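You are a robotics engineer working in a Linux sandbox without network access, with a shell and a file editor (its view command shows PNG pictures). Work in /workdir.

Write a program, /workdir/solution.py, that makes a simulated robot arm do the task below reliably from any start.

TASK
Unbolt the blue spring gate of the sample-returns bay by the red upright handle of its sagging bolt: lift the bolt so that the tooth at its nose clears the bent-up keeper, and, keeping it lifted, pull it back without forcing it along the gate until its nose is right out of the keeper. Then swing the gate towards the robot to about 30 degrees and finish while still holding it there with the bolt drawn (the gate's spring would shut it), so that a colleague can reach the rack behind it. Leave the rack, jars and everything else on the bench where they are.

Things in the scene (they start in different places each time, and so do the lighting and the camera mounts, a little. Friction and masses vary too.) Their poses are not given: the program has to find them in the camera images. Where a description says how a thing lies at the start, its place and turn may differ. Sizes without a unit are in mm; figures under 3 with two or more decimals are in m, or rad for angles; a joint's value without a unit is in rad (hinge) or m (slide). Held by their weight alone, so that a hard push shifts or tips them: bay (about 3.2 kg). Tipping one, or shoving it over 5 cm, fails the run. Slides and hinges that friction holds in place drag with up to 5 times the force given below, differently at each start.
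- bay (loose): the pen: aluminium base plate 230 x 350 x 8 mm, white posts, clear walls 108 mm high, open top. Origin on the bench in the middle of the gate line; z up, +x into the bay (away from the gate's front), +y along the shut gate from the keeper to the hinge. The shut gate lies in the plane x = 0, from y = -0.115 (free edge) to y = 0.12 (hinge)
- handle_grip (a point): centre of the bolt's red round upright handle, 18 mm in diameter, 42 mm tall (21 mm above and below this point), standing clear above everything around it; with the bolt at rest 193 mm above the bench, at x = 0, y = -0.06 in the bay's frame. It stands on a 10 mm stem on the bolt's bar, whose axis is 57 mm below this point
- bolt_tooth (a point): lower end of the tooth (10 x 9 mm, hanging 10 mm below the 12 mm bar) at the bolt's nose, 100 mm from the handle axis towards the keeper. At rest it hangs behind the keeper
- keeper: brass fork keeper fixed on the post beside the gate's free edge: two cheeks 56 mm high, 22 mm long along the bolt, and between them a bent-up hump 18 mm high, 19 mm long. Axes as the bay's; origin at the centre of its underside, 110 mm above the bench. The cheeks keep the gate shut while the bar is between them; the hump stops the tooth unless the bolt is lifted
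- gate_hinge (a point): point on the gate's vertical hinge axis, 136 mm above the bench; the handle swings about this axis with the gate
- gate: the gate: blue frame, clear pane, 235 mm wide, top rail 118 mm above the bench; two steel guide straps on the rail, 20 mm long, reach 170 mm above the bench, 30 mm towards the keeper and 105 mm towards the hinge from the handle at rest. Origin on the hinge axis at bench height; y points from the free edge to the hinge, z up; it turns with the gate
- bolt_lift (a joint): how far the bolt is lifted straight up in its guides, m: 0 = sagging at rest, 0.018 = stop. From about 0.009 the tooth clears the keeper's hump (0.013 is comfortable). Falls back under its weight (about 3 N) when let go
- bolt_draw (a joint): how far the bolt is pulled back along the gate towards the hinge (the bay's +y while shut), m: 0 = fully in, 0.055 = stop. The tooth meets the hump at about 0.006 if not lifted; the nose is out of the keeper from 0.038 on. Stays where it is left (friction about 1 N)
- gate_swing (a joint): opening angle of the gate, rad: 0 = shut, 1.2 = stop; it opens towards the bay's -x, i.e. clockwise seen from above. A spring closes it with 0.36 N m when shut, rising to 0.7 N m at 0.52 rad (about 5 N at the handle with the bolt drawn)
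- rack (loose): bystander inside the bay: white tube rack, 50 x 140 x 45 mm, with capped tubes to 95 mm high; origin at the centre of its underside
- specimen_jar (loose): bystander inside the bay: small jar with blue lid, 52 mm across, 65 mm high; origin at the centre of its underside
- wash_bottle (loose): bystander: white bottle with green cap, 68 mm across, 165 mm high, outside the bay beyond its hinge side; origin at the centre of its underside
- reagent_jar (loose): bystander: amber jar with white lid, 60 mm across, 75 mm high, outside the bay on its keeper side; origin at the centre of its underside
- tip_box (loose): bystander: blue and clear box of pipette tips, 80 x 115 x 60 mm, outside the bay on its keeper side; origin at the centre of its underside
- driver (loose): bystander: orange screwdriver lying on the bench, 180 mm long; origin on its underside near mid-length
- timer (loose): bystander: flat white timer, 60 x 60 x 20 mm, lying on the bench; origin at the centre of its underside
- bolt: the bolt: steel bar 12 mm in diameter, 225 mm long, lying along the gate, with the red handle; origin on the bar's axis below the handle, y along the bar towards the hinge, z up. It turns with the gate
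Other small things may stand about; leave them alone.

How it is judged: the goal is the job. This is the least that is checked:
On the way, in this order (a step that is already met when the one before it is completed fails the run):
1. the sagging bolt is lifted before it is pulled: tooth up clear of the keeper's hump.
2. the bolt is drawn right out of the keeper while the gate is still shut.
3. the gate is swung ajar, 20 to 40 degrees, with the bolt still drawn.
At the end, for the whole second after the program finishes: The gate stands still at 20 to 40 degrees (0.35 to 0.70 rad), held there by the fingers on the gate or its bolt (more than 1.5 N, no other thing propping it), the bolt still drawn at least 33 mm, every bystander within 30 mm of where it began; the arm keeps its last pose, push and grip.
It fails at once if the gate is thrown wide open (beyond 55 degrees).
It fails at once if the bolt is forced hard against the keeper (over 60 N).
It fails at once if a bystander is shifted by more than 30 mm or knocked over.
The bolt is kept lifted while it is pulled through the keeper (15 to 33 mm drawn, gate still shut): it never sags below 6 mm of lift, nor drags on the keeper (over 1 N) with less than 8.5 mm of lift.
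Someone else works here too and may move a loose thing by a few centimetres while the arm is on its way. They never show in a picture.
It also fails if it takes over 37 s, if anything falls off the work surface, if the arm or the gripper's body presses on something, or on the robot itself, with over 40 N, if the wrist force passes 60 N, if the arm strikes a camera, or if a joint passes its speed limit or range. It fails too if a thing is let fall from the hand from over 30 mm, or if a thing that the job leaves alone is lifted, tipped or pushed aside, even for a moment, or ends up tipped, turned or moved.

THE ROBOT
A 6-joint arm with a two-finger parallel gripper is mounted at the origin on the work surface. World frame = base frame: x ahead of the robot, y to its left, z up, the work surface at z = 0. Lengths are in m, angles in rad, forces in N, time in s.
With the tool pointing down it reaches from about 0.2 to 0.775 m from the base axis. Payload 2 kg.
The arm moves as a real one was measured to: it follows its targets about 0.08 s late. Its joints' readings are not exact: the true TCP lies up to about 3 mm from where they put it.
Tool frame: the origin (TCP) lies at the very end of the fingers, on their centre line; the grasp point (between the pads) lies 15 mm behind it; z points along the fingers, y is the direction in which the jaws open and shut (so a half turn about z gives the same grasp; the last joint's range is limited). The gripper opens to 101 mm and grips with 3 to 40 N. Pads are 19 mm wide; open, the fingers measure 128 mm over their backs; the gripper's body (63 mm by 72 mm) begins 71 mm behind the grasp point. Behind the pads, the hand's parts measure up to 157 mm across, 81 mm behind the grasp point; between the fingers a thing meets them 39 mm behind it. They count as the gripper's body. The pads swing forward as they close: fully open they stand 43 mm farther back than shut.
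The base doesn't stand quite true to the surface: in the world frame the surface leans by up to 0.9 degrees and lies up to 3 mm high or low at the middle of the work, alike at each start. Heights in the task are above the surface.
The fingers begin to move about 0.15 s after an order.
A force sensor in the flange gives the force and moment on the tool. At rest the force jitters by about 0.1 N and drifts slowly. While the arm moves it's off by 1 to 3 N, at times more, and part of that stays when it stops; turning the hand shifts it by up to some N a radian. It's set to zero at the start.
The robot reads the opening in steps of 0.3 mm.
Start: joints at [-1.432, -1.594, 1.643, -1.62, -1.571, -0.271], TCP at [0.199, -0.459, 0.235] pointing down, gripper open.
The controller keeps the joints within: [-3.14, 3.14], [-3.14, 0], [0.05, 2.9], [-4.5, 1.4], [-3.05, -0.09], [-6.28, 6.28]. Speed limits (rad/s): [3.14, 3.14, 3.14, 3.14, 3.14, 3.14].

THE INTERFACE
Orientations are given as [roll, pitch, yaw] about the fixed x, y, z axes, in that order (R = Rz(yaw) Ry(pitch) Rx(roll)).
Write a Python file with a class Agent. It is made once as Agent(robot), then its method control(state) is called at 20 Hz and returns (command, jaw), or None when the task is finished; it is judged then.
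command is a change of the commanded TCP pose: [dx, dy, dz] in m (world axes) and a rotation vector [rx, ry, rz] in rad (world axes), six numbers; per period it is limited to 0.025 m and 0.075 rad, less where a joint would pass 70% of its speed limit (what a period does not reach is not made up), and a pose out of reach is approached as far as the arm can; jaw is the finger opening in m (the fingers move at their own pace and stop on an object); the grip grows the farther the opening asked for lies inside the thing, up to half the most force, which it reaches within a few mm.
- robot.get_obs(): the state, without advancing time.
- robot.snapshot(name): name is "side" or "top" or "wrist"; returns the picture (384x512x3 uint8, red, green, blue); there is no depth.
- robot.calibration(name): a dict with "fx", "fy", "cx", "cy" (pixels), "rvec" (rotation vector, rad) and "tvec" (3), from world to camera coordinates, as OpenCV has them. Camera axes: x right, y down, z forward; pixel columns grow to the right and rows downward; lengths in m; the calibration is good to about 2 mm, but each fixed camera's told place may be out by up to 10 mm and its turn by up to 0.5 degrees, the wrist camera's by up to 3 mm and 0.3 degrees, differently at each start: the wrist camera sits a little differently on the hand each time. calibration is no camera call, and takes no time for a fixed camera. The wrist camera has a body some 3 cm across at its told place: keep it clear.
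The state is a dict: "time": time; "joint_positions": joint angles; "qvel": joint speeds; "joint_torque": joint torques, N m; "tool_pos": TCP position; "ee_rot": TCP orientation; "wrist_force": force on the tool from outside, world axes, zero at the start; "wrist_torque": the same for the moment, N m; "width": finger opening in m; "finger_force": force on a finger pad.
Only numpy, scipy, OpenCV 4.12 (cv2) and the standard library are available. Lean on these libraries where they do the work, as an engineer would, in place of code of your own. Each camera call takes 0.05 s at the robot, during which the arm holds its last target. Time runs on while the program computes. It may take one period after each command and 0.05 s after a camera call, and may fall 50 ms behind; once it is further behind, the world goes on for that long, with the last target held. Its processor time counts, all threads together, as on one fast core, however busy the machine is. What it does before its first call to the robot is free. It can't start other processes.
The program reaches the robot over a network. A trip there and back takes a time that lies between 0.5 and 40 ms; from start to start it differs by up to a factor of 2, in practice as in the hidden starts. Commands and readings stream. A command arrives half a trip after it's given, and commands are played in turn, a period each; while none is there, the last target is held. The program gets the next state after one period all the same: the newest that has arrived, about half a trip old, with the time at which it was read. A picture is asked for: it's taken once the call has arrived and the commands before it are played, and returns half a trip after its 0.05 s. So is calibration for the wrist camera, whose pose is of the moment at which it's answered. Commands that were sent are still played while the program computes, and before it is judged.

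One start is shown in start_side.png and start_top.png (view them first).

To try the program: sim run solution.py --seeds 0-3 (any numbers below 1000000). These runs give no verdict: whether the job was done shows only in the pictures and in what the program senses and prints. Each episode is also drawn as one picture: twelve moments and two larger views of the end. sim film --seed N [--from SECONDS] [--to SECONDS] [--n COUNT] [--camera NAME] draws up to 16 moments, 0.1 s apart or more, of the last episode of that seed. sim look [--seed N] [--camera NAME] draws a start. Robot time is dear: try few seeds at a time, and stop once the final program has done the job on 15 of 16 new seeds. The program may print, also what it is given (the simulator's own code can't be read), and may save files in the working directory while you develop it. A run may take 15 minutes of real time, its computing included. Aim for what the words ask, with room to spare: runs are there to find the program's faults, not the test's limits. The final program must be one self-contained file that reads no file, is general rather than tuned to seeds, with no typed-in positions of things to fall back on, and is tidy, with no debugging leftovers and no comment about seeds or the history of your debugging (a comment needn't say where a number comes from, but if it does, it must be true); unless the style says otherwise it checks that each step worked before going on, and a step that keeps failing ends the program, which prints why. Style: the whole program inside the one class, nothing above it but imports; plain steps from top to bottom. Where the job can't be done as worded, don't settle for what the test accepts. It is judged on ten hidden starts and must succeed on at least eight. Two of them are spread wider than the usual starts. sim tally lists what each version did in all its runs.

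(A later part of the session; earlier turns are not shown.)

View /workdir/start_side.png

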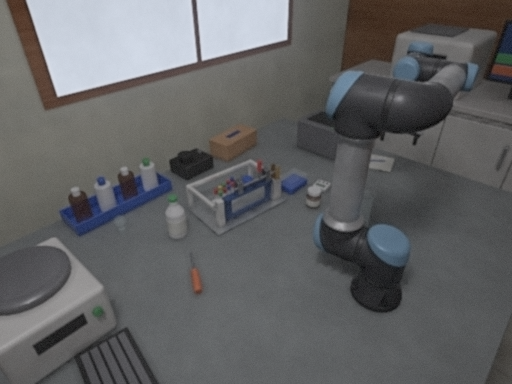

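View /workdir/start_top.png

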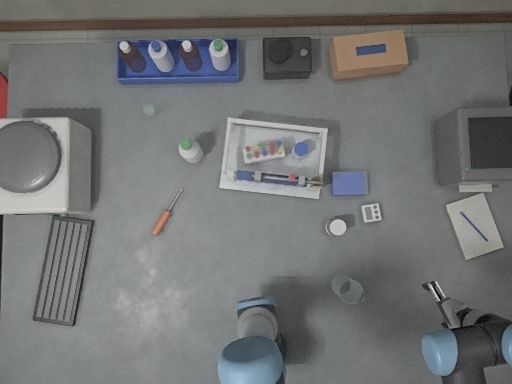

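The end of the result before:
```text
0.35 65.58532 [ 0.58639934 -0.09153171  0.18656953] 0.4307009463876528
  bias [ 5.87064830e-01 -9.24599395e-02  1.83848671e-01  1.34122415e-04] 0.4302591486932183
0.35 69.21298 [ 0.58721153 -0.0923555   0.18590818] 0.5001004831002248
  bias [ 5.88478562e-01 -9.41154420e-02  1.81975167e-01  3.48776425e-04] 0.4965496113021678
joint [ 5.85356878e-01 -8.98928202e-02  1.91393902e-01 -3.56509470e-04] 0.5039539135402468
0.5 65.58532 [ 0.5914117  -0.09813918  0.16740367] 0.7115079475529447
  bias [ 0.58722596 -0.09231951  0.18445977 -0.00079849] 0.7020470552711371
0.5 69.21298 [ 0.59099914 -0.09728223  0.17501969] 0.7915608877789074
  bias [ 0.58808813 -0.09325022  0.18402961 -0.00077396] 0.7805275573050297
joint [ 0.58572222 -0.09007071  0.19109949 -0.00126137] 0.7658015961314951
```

```bash
cd /workdir; cat > solution.py <<'E'
import cv2
import numpy as np
from scipy.optimize import least_squares
from scipy.spatial.transform import Rotation


class Agent:
    """Lifts and draws the bay's bolt by its red handle, then holds the gate ajar.

    A gate pose is the centre of the handle and a yaw: the heading of the bay's +x.
    The hand points down, its jaws close across the gate, its camera is on the keeper's side.
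    """

    # The bay (m)
    HANDLE_Z, HANDLE_RADIUS, HANDLE_HALF_HEIGHT = 0.193, 0.009, 0.021
    HANDLE_TO_HINGE = 0.180
    RAIL_Z = 0.118
    # The plan (m, rad)
    HOVER_Z = 0.31
    TCP_BELOW_HANDLE = 0.013
    LIFT, DRAW, SWING = 0.0135, 0.047, np.radians(30)
    JAW_OPEN, JAW_NEAR, JAW_TOUCH, JAW_GRIP = 0.100, 0.034, 0.015, 0.0
    PERIOD = 0.05
    TRIES = 3

    class Failure(Exception):
        """A step did not work; the message says why."""

    def __init__(self, robot):
        self.robot = robot
        self.state = None
        self.position = self.rotation = None    # the commanded TCP pose
        self.jaw = self.JAW_OPEN
        self.force_zero = np.zeros(3)
        self.steps = self.job()

    def control(self, state):
        self.state = state
        try:
            return next(self.steps, None)
        except self.Failure as why:
            print(f"Stopped: {why}")
            return None

    # ---------------------------------------------------------------- the job

    def job(self):
        self.position = np.array(self.state["tool_pos"])
        self.rotation = Rotation.from_euler("xyz", self.state["ee_rot"])
        handle, yaw = self.find_gate(self.picture("top"))
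        yield from self.move(np.r_[self.position[:2], self.HOVER_Z], self.rotation)
        yield from self.move(np.r_[handle[:2], self.HOVER_Z], self.hand_rotation(yaw))
        yield from self.wait(0.3)
        handle, yaw = self.measure_gate()
        for _ in range(2):
            yield from self.move(handle - [0, 0, self.TCP_BELOW_HANDLE], self.hand_rotation(yaw))
            yield from self.wait(0.3)
            handle, yaw = self.measure_gate()
        yield from self.move(handle - [0, 0, self.TCP_BELOW_HANDLE], self.hand_rotation(yaw))
        self.jaw = self.JAW_NEAR
        yield from self.wait(1.2)
        self.picture("wrist")
        self.force_zero = self.state["wrist_force"]
        across, along, up = Rotation.from_euler("z", yaw).as_matrix().T
        for self.jaw in np.r_[np.linspace(self.JAW_NEAR, self.JAW_TOUCH, 30), [self.JAW_GRIP] * 12]:
            f = self.force() @ across
            give = 0.0003 * ((f > 4.0) * 1 - (f < -1.0) * 1)
            yield self.command(self.position + give * across, self.rotation)
        self.picture("wrist")
        yield from self.move(self.position + self.LIFT * up, self.rotation, 0.02)
        yield from self.wait(0.3)
        self.picture("wrist")
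        hinge = self.position + self.HANDLE_TO_HINGE * along
        yield from self.move(self.position + self.DRAW * along, self.rotation, 0.03)
        yield from self.wait(0.3)
        self.picture("wrist")
        arm, rotation = self.position - hinge, self.rotation
        for share in self.ramp(3.0):
            turn = Rotation.from_euler("z", -self.SWING * share)
            yield self.command(hinge + turn.apply(arm), turn * rotation)
        yield from self.wait(1.0)
        self.picture("wrist")

    # ---------------------------------------------------------------- moving

    def hand_rotation(self, yaw):
        return Rotation.from_euler("xyz", [np.pi, 0, yaw - np.pi / 2])

    def command(self, position, rotation):
        """The command that takes the target to this pose."""
        change = np.r_[position - self.position, (rotation * self.rotation.inv()).as_rotvec()]
        self.position, self.rotation = position, rotation
        return change, self.jaw

    def ramp(self, seconds):
        """Shares of a move, one per period, that start and stop gently."""
        periods = max(int(np.ceil(seconds / self.PERIOD)), 4)
        return (1 - np.cos(np.pi * np.arange(1, periods + 1) / periods)) / 2

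    def wait(self, seconds):
        for _ in range(round(seconds / self.PERIOD)):
            yield np.zeros(6), self.jaw

    def move(self, position, rotation, speed=0.22):
        start, start_rotation = self.position, self.rotation
        turn = (rotation * start_rotation.inv()).as_rotvec()
        seconds = 0.2 + max(np.linalg.norm(position - start) / speed, np.linalg.norm(turn) / 0.7)
        for share in self.ramp(seconds):
            yield self.command(start + share * (position - start),
                               Rotation.from_rotvec(share * turn) * start_rotation)

    def force(self):
        return self.state["wrist_force"] - self.force_zero

    # ---------------------------------------------------------------- seeing

    def picture(self, name):
        """Colour maps of a fresh picture, and the camera's projection matrix."""
        image = self.robot.snapshot(name).astype(np.float32)
        told = self.robot.calibration(name)
        lens = np.array([[told["fx"], 0, told["cx"]], [0, told["fy"], told["cy"]], [0, 0, 1]])
        pose = np.c_[Rotation.from_rotvec(told["rvec"]).as_matrix(), told["tvec"]]
        r, g, b = cv2.split(cv2.GaussianBlur(image, (0, 0), 0.7))
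        brightness = r + g + b + 30
        blue = (b - r) / brightness
        return {"camera": lens @ pose,
                "red": (r - g - np.abs(g - b)) / brightness,
                "blue": np.clip((blue - np.median(blue[::4, ::4])) / 0.1, 0, 1)}

    def project(self, view, points):
        pixels = points @ view["camera"][:, :3].T + view["camera"][:, 3]
        return pixels[..., :2] / pixels[..., 2:]

    def point_at_height(self, view, pixel, z):
        camera = view["camera"]
        x, y, w = np.linalg.solve(np.c_[camera[:, :2], camera[:, 2] * z + camera[:, 3]], np.r_[pixel, 1])
        return np.array([x / w, y / w, z])

    def rail_map(self, view, handle, yaw, xs, ys):
        """Blueness at the height of the gate's rail, on a grid about the handle in the gate's axes."""
        x, y = np.meshgrid(xs, ys)
        points = np.stack([handle[0] + x * np.cos(yaw) - y * np.sin(yaw),
                           handle[1] + x * np.sin(yaw) + y * np.cos(yaw),
                           np.full_like(x, handle[2] - self.HANDLE_Z + self.RAIL_Z)], axis=-1)
        return cv2.remap(view["blue"], self.project(view, points).astype(np.float32), None, cv2.INTER_LINEAR)

    def red_blobs(self, view, level):
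        outlines, _ = cv2.findContours((view["red"] > level).astype(np.uint8),
                                       cv2.RETR_EXTERNAL, cv2.CHAIN_APPROX_NONE)
        return [outline[:, 0].astype(float) for outline in outlines if len(outline) >= 4]

    def find_gate(self, view):
        """Rough gate pose: the red blob from which a narrow blue rail runs towards the hinge."""
        xs, ys = np.arange(-0.045, 0.046, 0.005), np.arange(0.015, 0.17, 0.008)
        on_rail, beside = np.abs(xs) < 0.018, np.abs(xs) > 0.032
        best = (0, None, None)
        for blob in self.red_blobs(view, 0.05):
            handle = self.point_at_height(view, blob.mean(axis=0), self.HANDLE_Z)
            for yaw in np.radians(np.arange(-75, 76, 3)):
                blue = self.rail_map(view, handle, yaw, xs, ys)
                rows = np.minimum(blue[:, on_rail].mean(axis=1), 0.5) - blue[:, beside].mean(axis=1)
                if rows.mean() > best[0]:
                    best = (rows.mean(), handle, yaw)
        self.score = best[0]
        return best[1:]

    def fit_handle(self, view, near):
        """Centre of the upright cylinder whose outline matches the red blob nearest to a point."""
        pixel = self.project(view, near)
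        blob = min(self.red_blobs(view, 0.07), key=lambda b: np.linalg.norm(b.mean(axis=0) - pixel))
        angles = np.linspace(0, 2 * np.pi, 36, endpoint=False)
        circle = np.c_[np.cos(angles), np.sin(angles)]
        rims = np.vstack([np.c_[self.HANDLE_RADIUS * circle, np.full(len(circle), z)]
                          for z in (-self.HANDLE_HALF_HEIGHT, self.HANDLE_HALF_HEIGHT)])
        seen = (blob @ circle.T).max(axis=0)

        def misfit(xy):
            return (self.project(view, np.r_[xy, near[2]] + rims) @ circle.T).max(axis=0) - seen

        fit = least_squares(misfit, near[:2], x_scale=0.001)
        self.misfit = fit.fun
        return np.r_[fit.x, near[2]]

    def fit_yaw(self, view, handle, yaw):
        """The yaw near a guess at which the rail's edges line up most sharply."""
        xs, ys = np.arange(-0.03, 0.03, 0.0005), np.arange(-0.02, 0.17, 0.003)
        for span, count in ((6.0, 13), (1.0, 21)):
            yaws = yaw + np.radians(np.linspace(-span, span, count))
            sharpness = [np.sum(np.diff(self.rail_map(view, handle, a, xs, ys).mean(axis=0)) ** 2) for a in yaws]
            yaw = yaws[np.argmax(sharpness)]
        return yaw

    def measure_gate(self):
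        view = self.picture("wrist")
        handle, yaw = self.find_gate(view)
        handle = self.fit_handle(view, handle)
        return handle, self.fit_yaw(view, handle, yaw)
E
cat > tail.py <<'E'

import pickle, time as _t
_Base = Agent
class _Rob:
    def __init__(s, r, a): s.r, s.a = r, a
    def get_obs(s): return s.r.get_obs()
    def snapshot(s, n): s.im = s.r.snapshot(n); return s.im
    def calibration(s, n):
        c = s.r.calibration(n); s.a._shots.append((n, s.im, c, s.a.state)); return c
class Agent(_Base):
    def __init__(s, r):
        s._shots, s._log = [], []
        super().__init__(_Rob(r, s))
    def control(s, st):
        out = super().control(st)
        s._log.append(dict(st, cmd=s.position, jaw=s.jaw, zero=s.force_zero))
        if out is None:
            import os
            k = len([f for f in os.listdir('d') if f.startswith('run_')])
            pickle.dump((s._shots, s._log), open(f'd/run_{k}.pkl', 'wb')); print('log', k)
        return out
    def measure_gate(s, *a):
        r = super().measure_gate(*a)
        print(round(s.state['time'],2), 'gate', np.round(r[0], 4), round(np.degrees(r[1]), 2)); return r
E
cat > off.py <<'E'
import cv2,numpy as np,pickle,time
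from solution import Agent
S,L=pickle.load(open('d/probe.pkl','rb'))
class R:
    def snapshot(s,n): return s.im
    def calibration(s,n): return s.c
r=R(); a=Agent(r); r.c=S[0][2]; out=[]
for i in range(10,34):
    r.im=cv2.imread(f'd/top_{i}.png')[...,::-1]; t=time.process_time(); v=a.picture('top'); h,y=a.find_gate(v)
    print(i,h.round(3),round(np.degrees(y)),round(a.score,2),len(a.red_blobs(v,.05)),round(time.process_time()-t,2))
    im=r.im[...,::-1].copy(); p=a.project(v,np.array([h,[h[0]-.18*np.sin(y),h[1]+.18*np.cos(y),.118]])).round().astype(int)
    cv2.circle(im,p[0],6,(0,255,255));cv2.circle(im,p[1],3,(0,255,0)); out.append(im[50:280,130:410])
cv2.imwrite('m.png',np.vstack([np.hstack(out[i:i+6]) for i in range(0,24,6)]))
for i in (3,6):
    r.im,r.c=S[i][1:3]; h,y=a.measure_gate(); print(h,np.degrees(y),a.score,a.misfit.mean(),a.misfit.std())
r.im,r.c=S[0][1:3]; print(a.find_gate(a.picture('top')))
E
python3 off.py
```

View /workdir/m.png

```text
10 [ 0.579 -0.186  0.193] -21 0.43 8 0.08
11 [ 0.532 -0.045  0.193] 3 0.42 14 0.11
12 [0.545 0.059 0.193] 0 0.39 8 0.07
13 [ 0.602 -0.046  0.193] -6 0.42 8 0.07
14 [ 0.632 -0.049  0.193] 21 0.29 8 0.06
15 [ 0.596 -0.     0.193] 3 0.38 6 0.05
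16 [ 0.544 -0.179  0.193] 0 0.44 8 0.06
17 [ 0.563 -0.114  0.193] 0 0.36 8 0.07
18 [0.578 0.049 0.193] 3 0.39 8 0.07
19 [0.504 0.084 0.193] 0 0.34 8 0.07
20 [ 0.585 -0.088  0.193] -12 0.46 7 0.05
21 [0.472 0.034 0.193] 12 0.35 8 0.06
22 [ 0.602 -0.128  0.193] 3 0.38 10 0.08
23 [0.607 0.067 0.193] 6 0.42 9 0.05
24 [0.533 0.001 0.193] 30 0.3 8 0.05
25 [ 0.6   -0.059  0.193] 12 0.34 27 0.15
26 [ 0.54  -0.127  0.193] 21 0.38 10 0.07
27 [ 0.617 -0.005  0.193] 21 0.46 21 0.15
28 [ 0.571 -0.007  0.193] 0 0.39 8 0.05
29 [ 0.538 -0.011  0.193] 6 0.44 8 0.05
30 [ 0.516 -0.066  0.193] -6 0.37 8 0.05
31 [ 0.564 -0.158  0.193] 0 0.43 8 0.05
32 [ 0.584 -0.081  0.193] -6 0.44 8 0.05
33 [ 0.56  -0.117  0.193] -3 0.39 8 0.06
[ 0.58460607 -0.08939442  0.193     ] 1.9999999999999996 0.2772036 0.45912053085198085 0.3649143110221684
[ 0.58466811 -0.08902704  0.193     ] 5.000000000000001 0.28925085 0.8303086630928833 0.38608351026146764
(array([ 0.58895199, -0.09359044,  0.193     ]), np.float64(0.10471975511965978))
```

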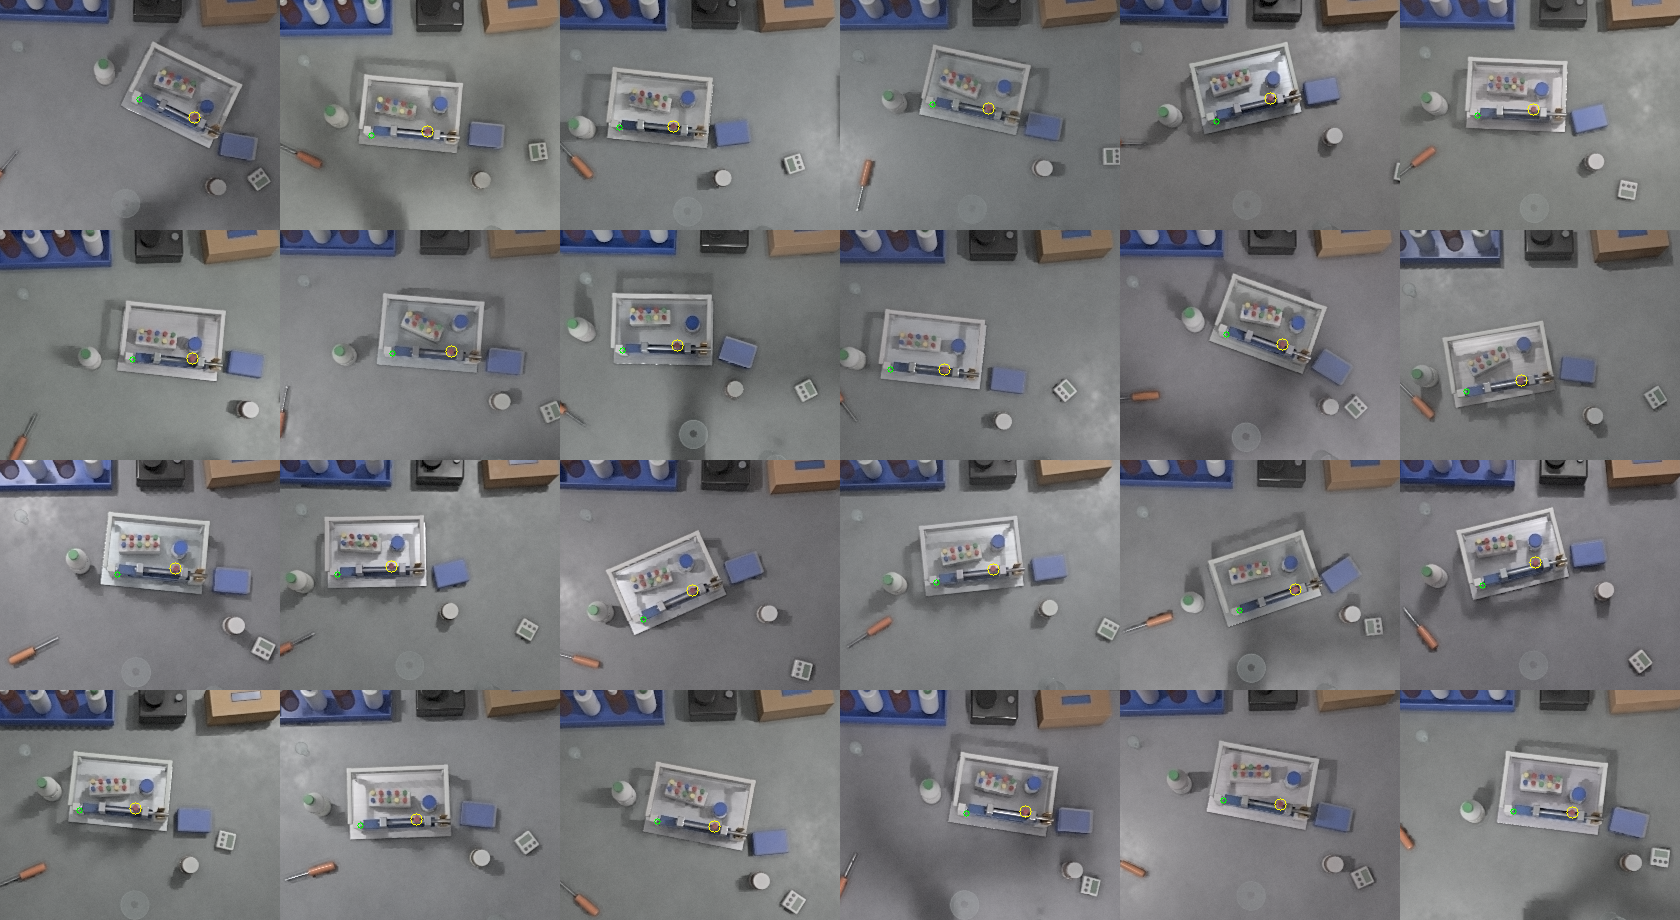

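```bash
cd /workdir; sed -i 's/((6.0, 13), (1.0, 21))/((14.0, 29), (1.0, 21))/' solution.py; python3 off.py | tail -3; cat solution.py tail.py > dev.py; sim run dev.py --seeds 10
cat > show.py <<'E'
import sys,pickle,cv2,numpy as np
from scipy.spatial.transform import Rotation as Rot
S,L=pickle.load(open(f'd/run_{sys.argv[1]}.pkl','rb'))
ims=[s[1][...,::-1].copy() for s in S if s[0]=='wrist']
for im,s in zip(ims,[s for s in S if s[0]=='wrist']): cv2.putText(im,'%.1f'%s[3]['time'],(5,20),0,.6,(0,255,255))
while len(ims)%3: ims.append(ims[0]*0)
cv2.imwrite('m.png',np.vstack([np.hstack(ims[i:i+3]) for i in range(0,len(ims),3)]))
t0=float(sys.argv[2]); step=int(sys.argv[3]); ref=None
for l in L[::step]:
    if l['time']<t0: continue
    yaw=l['ee_rot'][2]+np.pi/2; R=Rot.from_euler('z',yaw)
    if ref is None: ref=(l['tool_pos'],R)
    print('%5.2f'%l['time'],(ref[1].inv().apply(l['tool_pos']-ref[0])*1e3).round(1),'yaw %.1f'%np.degrees(yaw),'F',R.inv().apply(l['wrist_force']-l['zero']).round(1),'jaw %.1f w %.1f ff %.1f'%(l['jaw']*1e3,l['width']*1e3,l['finger_force']))
E
python3 show.py 0 6 2
```

View /workdir/m.png

```text
[ 0.58460607 -0.08939442  0.193     ] 1.8999999999999995 0.2772036 0.45912053085198085 0.3649143110221684
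[ 0.58466811 -0.08902704  0.193     ] 1.8000000000000014 0.28925085 0.8303086630928833 0.38608351026146764
(array([ 0.58895199, -0.09359044,  0.193     ]), np.float64(0.10471975511965978))
seed 10: ran (17.93 s, 0.1 s of it while the program computed)
  peaks (forces smoothed over 0.04 s; joint_speed as a share of its limit): {'wrist_N': 6.81, 'joint_speed': 0.36}
  printed:
    3.17 gate [ 0.5765 -0.2066  0.193 ] -24.5
    4.42 gate [ 0.5764 -0.2076  0.193 ] -24.4
    5.08 gate [ 0.5764 -0.2077  0.193 ] -24.4
    log 0
seed 10 drawn, picture: /workdir/pics/film_2_10.png
1 run
 6.09 [0. 0. 0.] yaw -24.4 F [-0.2  1.3 -0. ] jaw 34.0 w 48.8 ff 0.0
 6.19 [0. 0. 0.] yaw -24.4 F [-0.2  1.  -0.1] jaw 34.0 w 34.9 ff 0.0
 6.29 [-0.  0. -0.] yaw -24.4 F [-0.4  1.1  0.1] jaw 34.0 w 34.1 ff 0.0
 6.39 [0. 0. 0.] yaw -24.4 F [-0.4  1.4  0.1] jaw 34.0 w 34.1 ff 0.0
 6.49 [-0.  0. -0.] yaw -24.4 F [-0.4  1.3  0. ] jaw 34.0 w 34.1 ff 0.0
 6.59 [0. 0. 0.] yaw -24.4 F [-0.4  1.3  0.1] jaw 34.0 w 34.1 ff 0.0
 6.69 [-0.  0. -0.] yaw -24.4 F [0. 0. 0.] jaw 34.0 w 34.1 ff 0.0
 6.90 [-0.  0. -0.] yaw -24.4 F [-0.1 -0.1  0. ] jaw 32.7 w 34.1 ff 0.0
 7.00 [-0.  0. -0.] yaw -24.4 F [ 0.1 -0.   0.3] jaw 31.4 w 34.1 ff 0.0
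 7.10 [0. 0. 0.] yaw -24.4 F [-0.2  0.1 -0.1] jaw 30.1 w 32.7 ff 0.0
 7.20 [0. 0. 0.] yaw -24.4 F [-0.  -0.1 -0.1] jaw 28.8 w 31.5 ff 0.0
 7.30 [0. 0. 0.] yaw -24.4 F [-0.1 -0.1 -0.1] jaw 27.4 w 30.1 ff 0.0
 7.40 [0. 0. 0.] yaw -24.4 F [0.1 0.1 0.2] jaw 26.1 w 29.0 ff 0.0
 7.50 [0. 0. 0.] yaw -24.4 F [ 0.1 -0.2  0.3] jaw 24.8 w 27.5 ff 0.0
 7.60 [-0.  0. -0.] yaw -24.4 F [ 0.3 -0.2  0.1] jaw 23.5 w 26.1 ff 0.0
 7.70 [0. 0. 0.] yaw -24.4 F [ 0.1 -0.3  0.1] jaw 22.2 w 25.0 ff 0.0
 7.80 [0. 0. 0.] yaw -24.4 F [ 0.1 -0.   0.1] jaw 20.9 w 23.6 ff 0.0
 7.90 [0. 0. 0.] yaw -24.4 F [ 0.1 -0.  -0.1] jaw 19.6 w 22.4 ff 0.0
 8.00 [-0.  0. -0.] yaw -24.4 F [ 0.1 -0.2  0. ] jaw 18.3 w 21.0 ff 0.0
 8.10 [-0.1 -0.   0. ] yaw -24.4 F [-2.3 -0.1  2.6] jaw 17.0 w 19.9 ff 1.3
 8.20 [-0.6 -0.   0.1] yaw -24.4 F [-3.6  0.   4.3] jaw 15.7 w 18.5 ff 1.9
 8.30 [-1.  -0.   0.2] yaw -24.4 F [-1.6  0.2  3.8] jaw 0.0 w 17.6 ff 8.7
 8.40 [-1.4 -0.   0.3] yaw -24.4 F [1.4 0.1 2.9] jaw 0.0 w 17.0 ff 17.5
 8.50 [-1.5 -0.   0.3] yaw -24.4 F [2.4 0.1 2.3] jaw 0.0 w 17.0 ff 17.5
 8.60 [-1.5 -0.   0.3] yaw -24.4 F [2.3 0.3 2.6] jaw 0.0 w 17.0 ff 17.5
 8.70 [-1.5 -0.   0.3] yaw -24.4 F [2.4 0.3 2.6] jaw 0.0 w 17.0 ff 17.5
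 8.80 [-1.5 -0.   0.3] yaw -24.4 F [2.3 0.  2.7] jaw 0.0 w 17.0 ff 17.5
 8.90 [-1.5 -0.   0.3] yaw -24.4 F [2.3 0.3 2.9] jaw 0.0 w 17.0 ff 17.5
 9.11 [-1.5 -0.   0.3] yaw -24.4 F [2.5 0.2 2.2] jaw 0.0 w 17.0 ff 17.5
 9.21 [-1.7 -0.   0.5] yaw -24.4 F [ 2.9 -0.2 -3.1] jaw 0.0 w 17.0 ff 17.7
 9.31 [-1.8 -0.   1.4] yaw -24.4 F [ 2.9 -0.3 -3.9] jaw 0.0 w 17.0 ff 17.7
 9.41 [-1.8 -0.   3.2] yaw -24.4 F [ 3.  -0.4 -3.4] jaw 0.0 w 17.0 ff 17.7
 9.51 [-1.7 -0.   5.3] yaw -24.4 F [ 3.2 -0.4 -4. ] jaw 0.0 w 17.0 ff 17.7
 9.61 [-1.7 -0.   7.7] yaw -24.4 F [ 2.7  0.3 -4.1] jaw 0.0 w 17.0 ff 17.7
 9.71 [-1.7 -0.   9.9] yaw -24.4 F [ 2.7 -0.3 -3.3] jaw 0.0 w 17.0 ff 17.7
 9.81 [-1.7 -0.  11.6] yaw -24.4 F [ 2.6 -0.3 -3.4] jaw 0.0 w 17.0 ff 17.7
 9.91 [-1.7 -0.  12.8] yaw -24.4 F [ 2.9 -0.4 -3.4] jaw 0.0 w 17.0 ff 17.7
10.01 [-1.7 -0.  13.3] yaw -24.4 F [ 2.6 -0.2 -3.1] jaw 0.0 w 17.0 ff 17.7
10.11 [-1.7 -0.  13.3] yaw -24.4 F [ 2.6 -0.4 -3.3] jaw 0.0 w 17.0 ff 17.7
10.21 [-1.7 -0.  13.3] yaw -24.4 F [ 2.6 -0.2 -3.2] jaw 0.0 w 17.0 ff 17.7
10.41 [-1.7  0.  13.3] yaw -24.4 F [ 2.6 -0.3 -3.3] jaw 0.0 w 17.0 ff 17.7
10.51 [-1.7  0.2 13.3] yaw -24.4 F [ 2.3 -3.2 -3.4] jaw 0.0 w 17.0 ff 17.7
10.61 [-1.7  0.8 13.3] yaw -24.4 F [ 1.5 -4.9 -2.9] jaw 0.0 w 17.0 ff 17.7
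10.71 [-1.9  2.5 13.2] yaw -24.4 F [ 0.9 -5.5 -2.8] jaw 0.0 w 17.0 ff 17.7
10.81 [-1.9  4.8 13.2] yaw -24.4 F [ 1.3 -5.3 -1.8] jaw 0.0 w 17.0 ff 17.7
10.91 [-1.9  7.7 13.2] yaw -24.4 F [ 0.6 -5.2 -2.6] jaw 0.0 w 17.0 ff 17.7
11.01 [-1.9 11.1 13.2] yaw -24.4 F [ 0.8 -5.  -3. ] jaw 0.0 w 17.0 ff 17.7
11.11 [-1.9 14.8 13.2] yaw -24.4 F [ 0.9 -5.4 -2.1] jaw 0.0 w 17.0 ff 17.7
11.21 [-1.9 18.7 13.3] yaw -24.4 F [ 1.3 -5.1 -3.3] jaw 0.0 w 17.0 ff 17.7
11.31 [-1.8 22.8 13.3] yaw -24.4 F [ 1.7 -5.8 -2.7] jaw 0.0 w 17.0 ff 17.7
11.41 [-1.8 26.8 13.3] yaw -24.4 F [ 1.5 -5.2 -2.6] jaw 0.0 w 17.0 ff 17.7
11.51 [-1.8 30.8 13.3] yaw -24.4 F [ 2.  -5.1 -2.6] jaw 0.0 w 17.0 ff 17.7
11.61 [-1.8 34.5 13.3] yaw -24.4 F [ 2.3 -5.1 -2.4] jaw 0.0 w 17.0 ff 17.7
11.71 [-1.8 37.8 13.3] yaw -24.4 F [ 2.  -5.3 -2.8] jaw 0.0 w 17.0 ff 17.7
11.81 [-1.8 40.7 13.3] yaw -24.4 F [ 1.9 -5.3 -2.9] jaw 0.0 w 17.0 ff 17.7
11.91 [-1.7 43.1 13.3] yaw -24.4 F [ 1.9 -5.2 -2.6] jaw 0.0 w 17.0 ff 17.7
12.01 [-1.7 44.8 13.3] yaw -24.4 F [ 2.6 -4.5 -2.9] jaw 0.0 w 17.0 ff 17.7
12.11 [-1.7 45.9 13.3] yaw -24.4 F [ 2.6 -4.8 -2.5] jaw 0.0 w 17.0 ff 17.7
12.21 [-1.7 46.3 13.3] yaw -24.4 F [ 2.4 -5.3 -2.6] jaw 0.0 w 17.0 ff 17.7
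12.31 [-1.7 46.3 13.3] yaw -24.4 F [ 2.4 -5.4 -2.7] jaw 0.0 w 17.0 ff 17.7
12.41 [-1.7 46.3 13.3] yaw -24.4 F [ 2.6 -5.2 -2.5] jaw 0.0 w 17.0 ff 17.7
12.62 [-1.7 46.3 13.3] yaw -24.4 F [ 2.9 -5.2 -2.7] jaw 0.0 w 17.0 ff 17.7
12.72 [-1.9 46.3 13.3] yaw -24.5 F [ 4.2 -4.3 -2.9] jaw 0.0 w 17.0 ff 17.7
12.82 [-2.4 46.4 13.3] yaw -24.8 F [ 4.7 -3.9 -3. ] jaw 0.0 w 17.0 ff 17.7
12.92 [-3.3 46.4 13.3] yaw -25.2 F [ 4.9 -3.8 -2.6] jaw 0.0 w 17.0 ff 17.7
13.02 [-4.6 46.5 13.3] yaw -25.7 F [ 4.8 -3.5 -3.2] jaw 0.0 w 17.0 ff 17.7
13.12 [-6.2 46.5 13.3] yaw -26.5 F [ 4.6 -3.3 -2.8] jaw 0.0 w 17.0 ff 17.7
13.22 [-8.2 46.6 13.3] yaw -27.3 F [ 4.7 -3.6 -2.7] jaw 0.0 w 17.0 ff 17.7
13.32 [-10.5  46.8  13.3] yaw -28.3 F [ 5.4 -3.3 -3.2] jaw 0.0 w 17.0 ff 17.7
13.42 [-13.1  47.   13.3] yaw -29.4 F [ 5.3 -2.8 -3.2] jaw 0.0 w 17.0 ff 17.8
13.52 [-15.9  47.3  13.4] yaw -30.6 F [ 5.5 -1.9 -2.4] jaw 0.0 w 17.0 ff 17.8
13.62 [-18.9  47.7  13.4] yaw -31.9 F [ 5.1 -2.  -3. ] jaw 0.0 w 17.0 ff 17.8
13.72 [-22.1  48.2  13.4] yaw -33.3 F [ 5.7 -1.5 -2.7] jaw 0.0 w 17.0 ff 17.8
13.82 [-25.4  48.8  13.4] yaw -34.8 F [ 6.3 -1.9 -2.9] jaw 0.0 w 17.0 ff 17.8
13.92 [-28.8  49.5  13.4] yaw -36.3 F [ 6.3 -0.9 -2.8] jaw 0.0 w 17.0 ff 17.8
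14.02 [-32.3  50.3  13.4] yaw -37.9 F [ 6.  -0.4 -4. ] jaw 0.0 w 17.0 ff 17.8
14.12 [-35.8  51.2  13.4] yaw -39.4 F [ 6.8 -0.2 -3. ] jaw 0.0 w 17.0 ff 17.8
14.22 [-39.3  52.2  13.4] yaw -41.0 F [ 6.8 -0.1 -3.7] jaw 0.0 w 17.0 ff 17.8
14.32 [-42.7  53.3  13.5] yaw -42.5 F [ 5.8  1.5 -2.9] jaw 0.0 w 17.0 ff 17.8
14.42 [-46.   54.5  13.5] yaw -44.0 F [ 6.4  0.4 -3.5] jaw 0.0 w 17.0 ff 17.8
14.52 [-49.2  55.7  13.5] yaw -45.5 F [ 7.3  1.5 -2.9] jaw 0.0 w 17.0 ff 17.8
14.62 [-52.2  56.9  13.5] yaw -46.9 F [ 7.2  2.1 -4.1] jaw 0.0 w 17.0 ff 17.8
14.72 [-55.1  58.1  13.5] yaw -48.2 F [ 6.3  1.5 -3.1] jaw 0.0 w 17.0 ff 17.8
14.82 [-57.7  59.3  13.5] yaw -49.4 F [ 5.4  2.5 -3.7] jaw 0.0 w 17.0 ff 17.8
14.92 [-60.   60.4  13.5] yaw -50.5 F [ 5.8  1.8 -3.5] jaw 0.0 w 17.0 ff 17.8
15.02 [-62.   61.4  13.5] yaw -51.5 F [ 6.4  1.9 -3.3] jaw 0.0 w 17.0 ff 17.8
15.12 [-63.8  62.3  13.5] yaw -52.4 F [ 7.1  2.8 -3.2] jaw 0.0 w 17.0 ff 17.8
15.22 [-65.2  63.1  13.5] yaw -53.1 F [ 5.8  2.1 -2.8] jaw 0.0 w 17.0 ff 17.8
15.32 [-66.4  63.7  13.5] yaw -53.7 F [ 6.3  2.2 -3.2] jaw 0.0 w 17.0 ff 17.8
15.42 [-67.2  64.2  13.5] yaw -54.1 F [ 6.4  2.8 -3.1] jaw 0.0 w 17.0 ff 17.8
15.52 [-67.7  64.5  13.5] yaw -54.3 F [ 6.7  2.4 -3.1] jaw 0.0 w 17.0 ff 17.8
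15.62 [-67.9  64.6  13.5] yaw -54.4 F [ 6.7  2.2 -3. ] jaw 0.0 w 17.0 ff 17.8
15.72 [-67.9  64.6  13.5] yaw -54.4 F [ 6.6  2.4 -3.2] jaw 0.0 w 17.0 ff 17.8
15.82 [-67.9  64.6  13.5] yaw -54.4 F [ 6.6  2.1 -2.9] jaw 0.0 w 17.0 ff 17.8
15.92 [-67.9  64.6  13.5] yaw -54.4 F [ 6.7  2.3 -2.9] jaw 0.0 w 17.0 ff 17.8
16.02 [-67.9  64.6  13.5] yaw -54.4 F [ 6.6  2.2 -3. ] jaw 0.0 w 17.0 ff 17.8
16.12 [-67.9  64.6  13.5] yaw -54.4 F [ 6.5  2.3 -3.1] jaw 0.0 w 17.0 ff 17.8
16.22 [-67.9  64.6  13.5] yaw -54.4 F [ 7.   2.4 -3.1] jaw 0.0 w 17.0 ff 17.8
16.32 [-67.9  64.6  13.5] yaw -54.4 F [ 6.6  2.1 -3. ] jaw 0.0 w 17.0 ff 17.8
16.42 [-67.9  64.6  13.5] yaw -54.4 F [ 6.7  2.3 -3. ] jaw 0.0 w 17.0 ff 17.8
16.52 [-67.9  64.6  13.5] yaw -54.4 F [ 6.9  2.3 -2.8] jaw 0.0 w 17.0 ff 17.8
```

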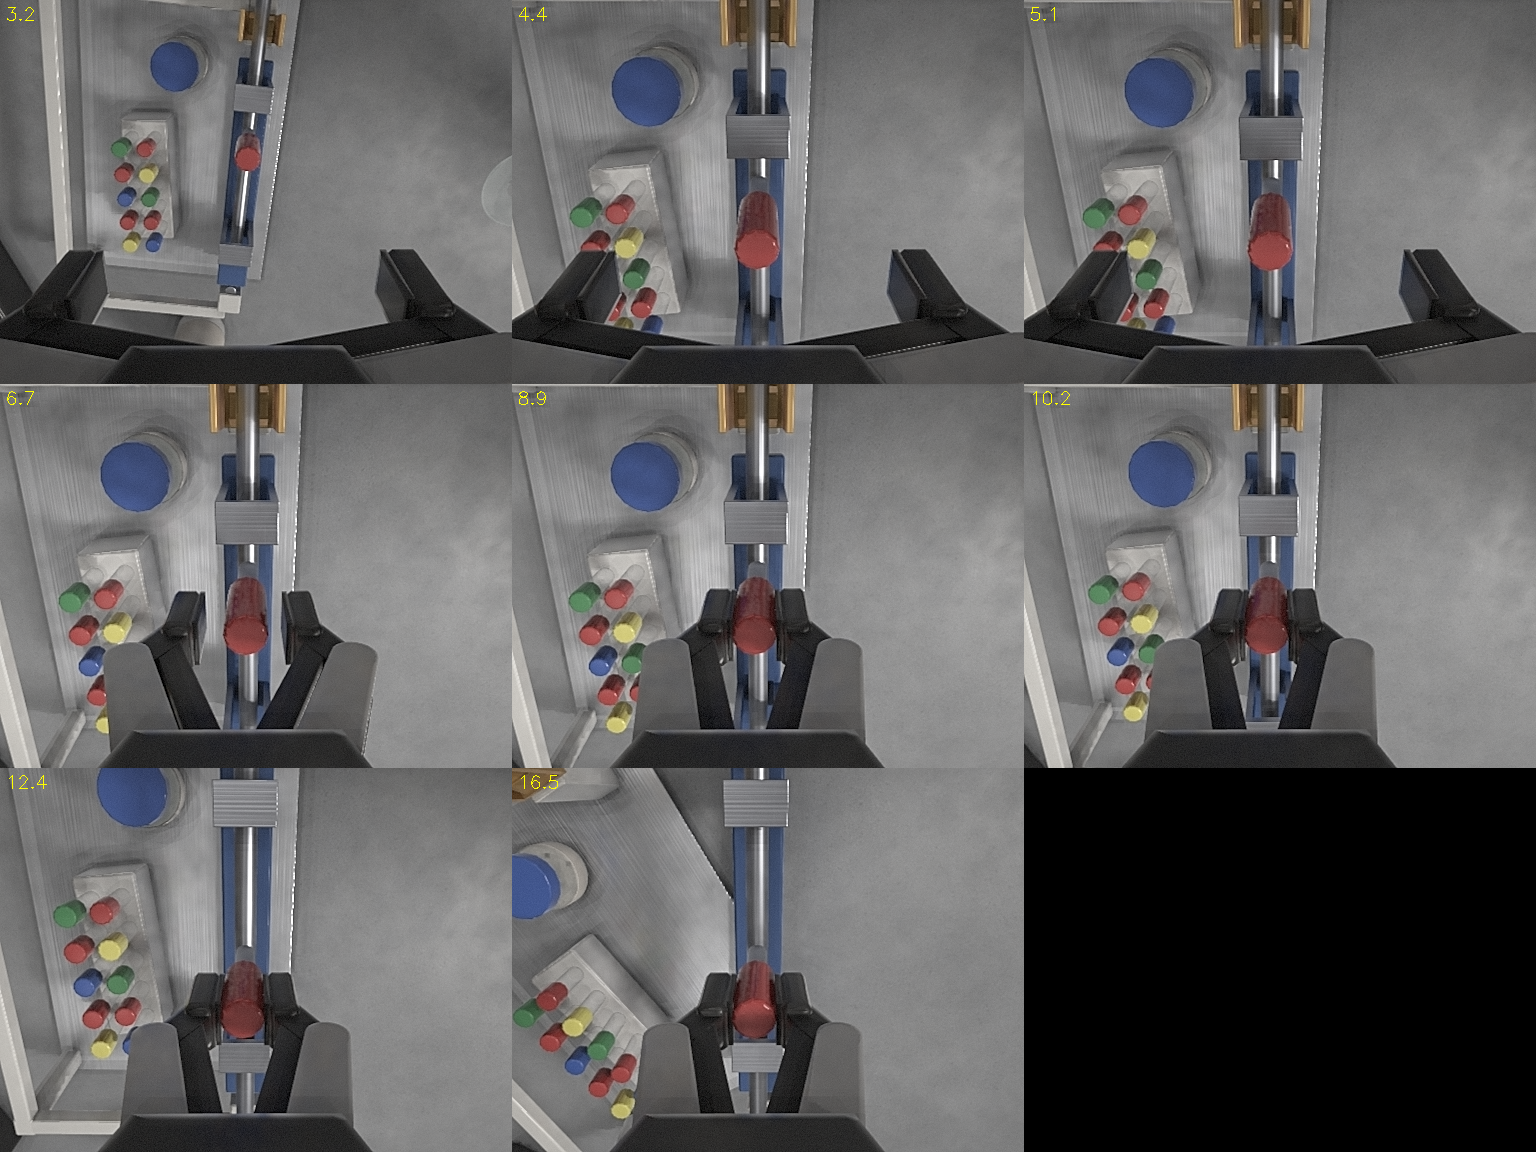

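View /workdir/pics/film_2_10.png

```bash
cd /workdir; cat > p3.py <<'E'
import cv2,numpy as np,pickle,sys
from solution import Agent
from scipy.optimize import least_squares
from scipy.spatial.transform import Rotation as Rot
S,L=pickle.load(open(f'd/run_{sys.argv[1]}.pkl','rb'))
class R:
    def snapshot(s,n): return s.im
    def calibration(s,n): return s.c
r=R(); a=Agent(r); out=[]
an=np.linspace(0,2*np.pi,36,endpoint=False); d=np.c_[np.cos(an),np.sin(an)]
rim=np.r_[np.c_[.009*d,np.full(36,.021)],np.c_[.009*d,np.full(36,-.021)]]
V=[]
for n,r.im,r.c,st in S[1:]:
    v=a.picture('wrist'); yaw=st['ee_rot'][2]+np.pi/2; near=st['tool_pos']+[0,0,.013]
    if st['tool_pos'][2]>.25: near[2]=.193
    px=a.project(v,near); b=min(a.red_blobs(v,.07),key=lambda b:np.linalg.norm(b.mean(0)-px)); seen=(b@d.T).max(0); V.append((v,seen))
    f=least_squares(lambda p:(a.project(v,p[:3]+rim)@d.T).max(0)-seen+p[3]*1e3,np.r_[near,0],x_scale=.001)
    h=a.fit_handle(v,near)
    print(round(st['time'],1),b.min(0),b.max(0),f.x.round(4),f.fun.std().round(2),'fixed z',h.round(4),a.misfit.mean().round(2),a.misfit.std().round(2),np.degrees(a.fit_yaw(v,h,yaw)-yaw).round(1))
    if st['tool_pos'][2]<.25: h[2]=.193
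    out.append(a.rail_map(v,h,yaw,np.arange(-.03,.03,.0003),np.arange(-.12,.2,.0003))*255)
f=least_squares(lambda p:np.concatenate([(a.project(v,p[:3]+rim)@d.T).max(0)-seen+p[3]*1e3 for v,seen in V[:3]]),np.r_[near,0],x_scale=.001); print(f.x)
cv2.imwrite('z.png',np.hstack(out).astype(np.uint8))
E
python3 p3.py 0
```

View /workdir/z.png

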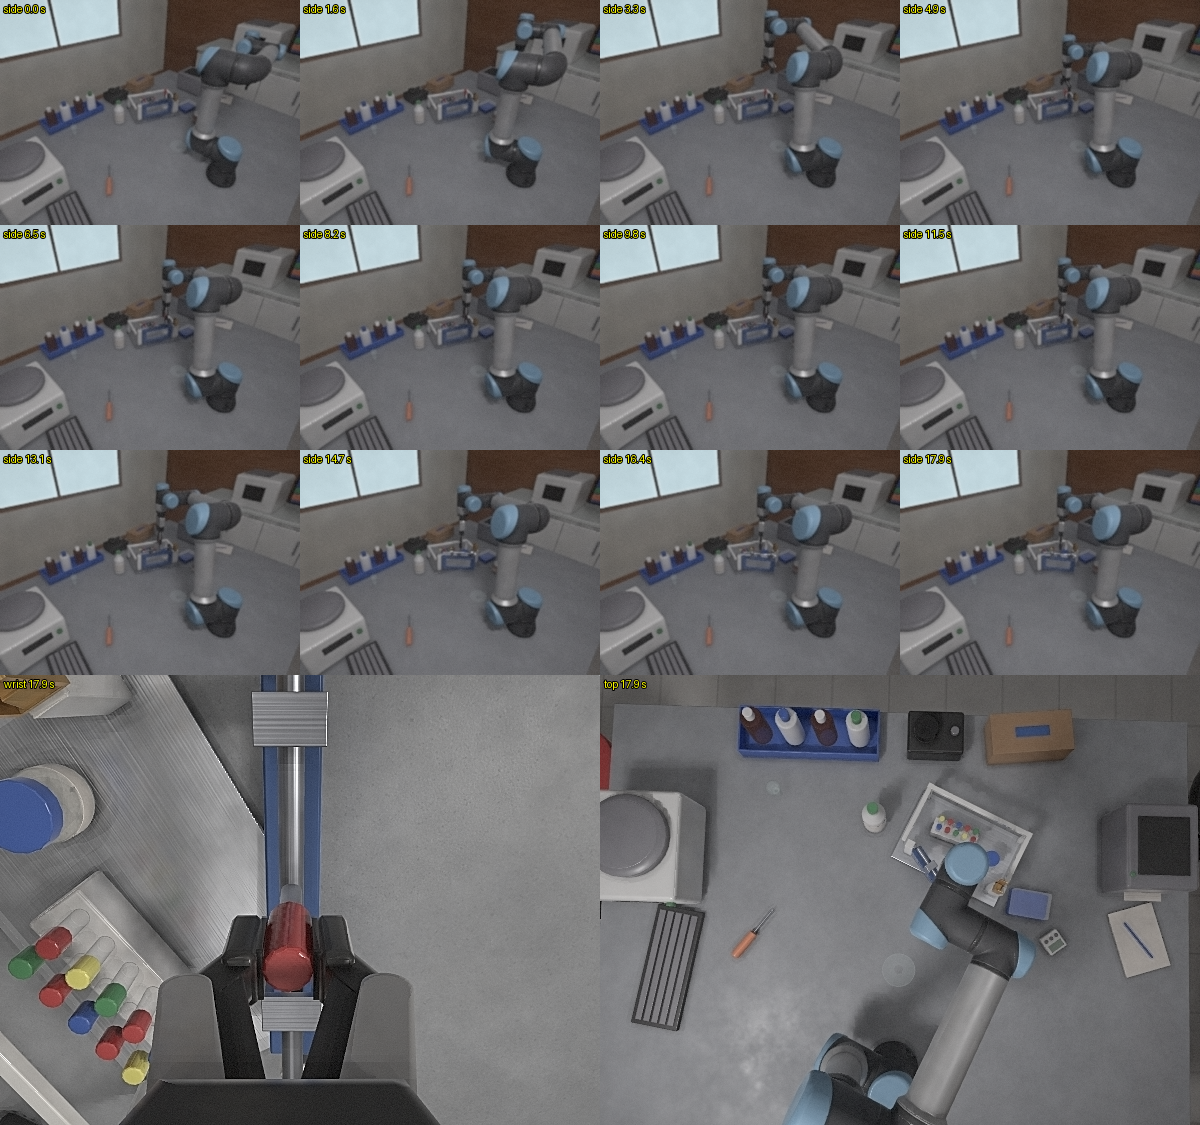

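```text
3.2 [235. 135.] [260. 170.] [ 0.5795 -0.1981  0.1635 -0.0006] 0.9 fixed z [ 0.5765 -0.2066  0.193 ] 2.24 0.93 -6.5
4.4 [222. 192.] [266. 269.] [ 0.5756 -0.2093  0.1967 -0.0034] 0.71 fixed z [ 0.5765 -0.2076  0.193 ] 2.58 0.73 0.1
5.1 [223. 193.] [267. 271.] [ 0.5752 -0.2102  0.1983 -0.0038] 0.79 fixed z [ 0.5764 -0.2077  0.193 ] 2.58 0.82 0.0
6.7 [223. 194.] [267. 271.] [ 0.5754 -0.2099  0.1976 -0.0037] 0.78 fixed z [ 0.5765 -0.2077  0.193 ] 2.7 0.81 -0.1
8.9 [214. 194.] [265. 271.] [ 0.5867 -0.1882  0.1517  0.0053] 1.51 fixed z [ 0.5765 -0.2079  0.1933] 1.78 1.91 -0.1
10.2 [218. 193.] [266. 271.] [ 0.5809 -0.1977  0.1853  0.002 ] 1.14 fixed z [ 0.5758 -0.2077  0.2063] 2.02 1.32 -0.2
12.4 [218. 194.] [266. 270.] [ 0.6009 -0.1538  0.1818  0.0023] 1.07 fixed z [ 0.595  -0.1655  0.2063] 2.2 1.31 -0.5
16.5 [218. 193.] [266. 270.] [ 0.5501 -0.1167  0.1879  0.0015] 1.2 fixed z [ 0.5417 -0.1221  0.2065] 2.09 1.34 -0.1
[ 0.5771011  -0.20605164  0.18996383 -0.0019845 ]
```

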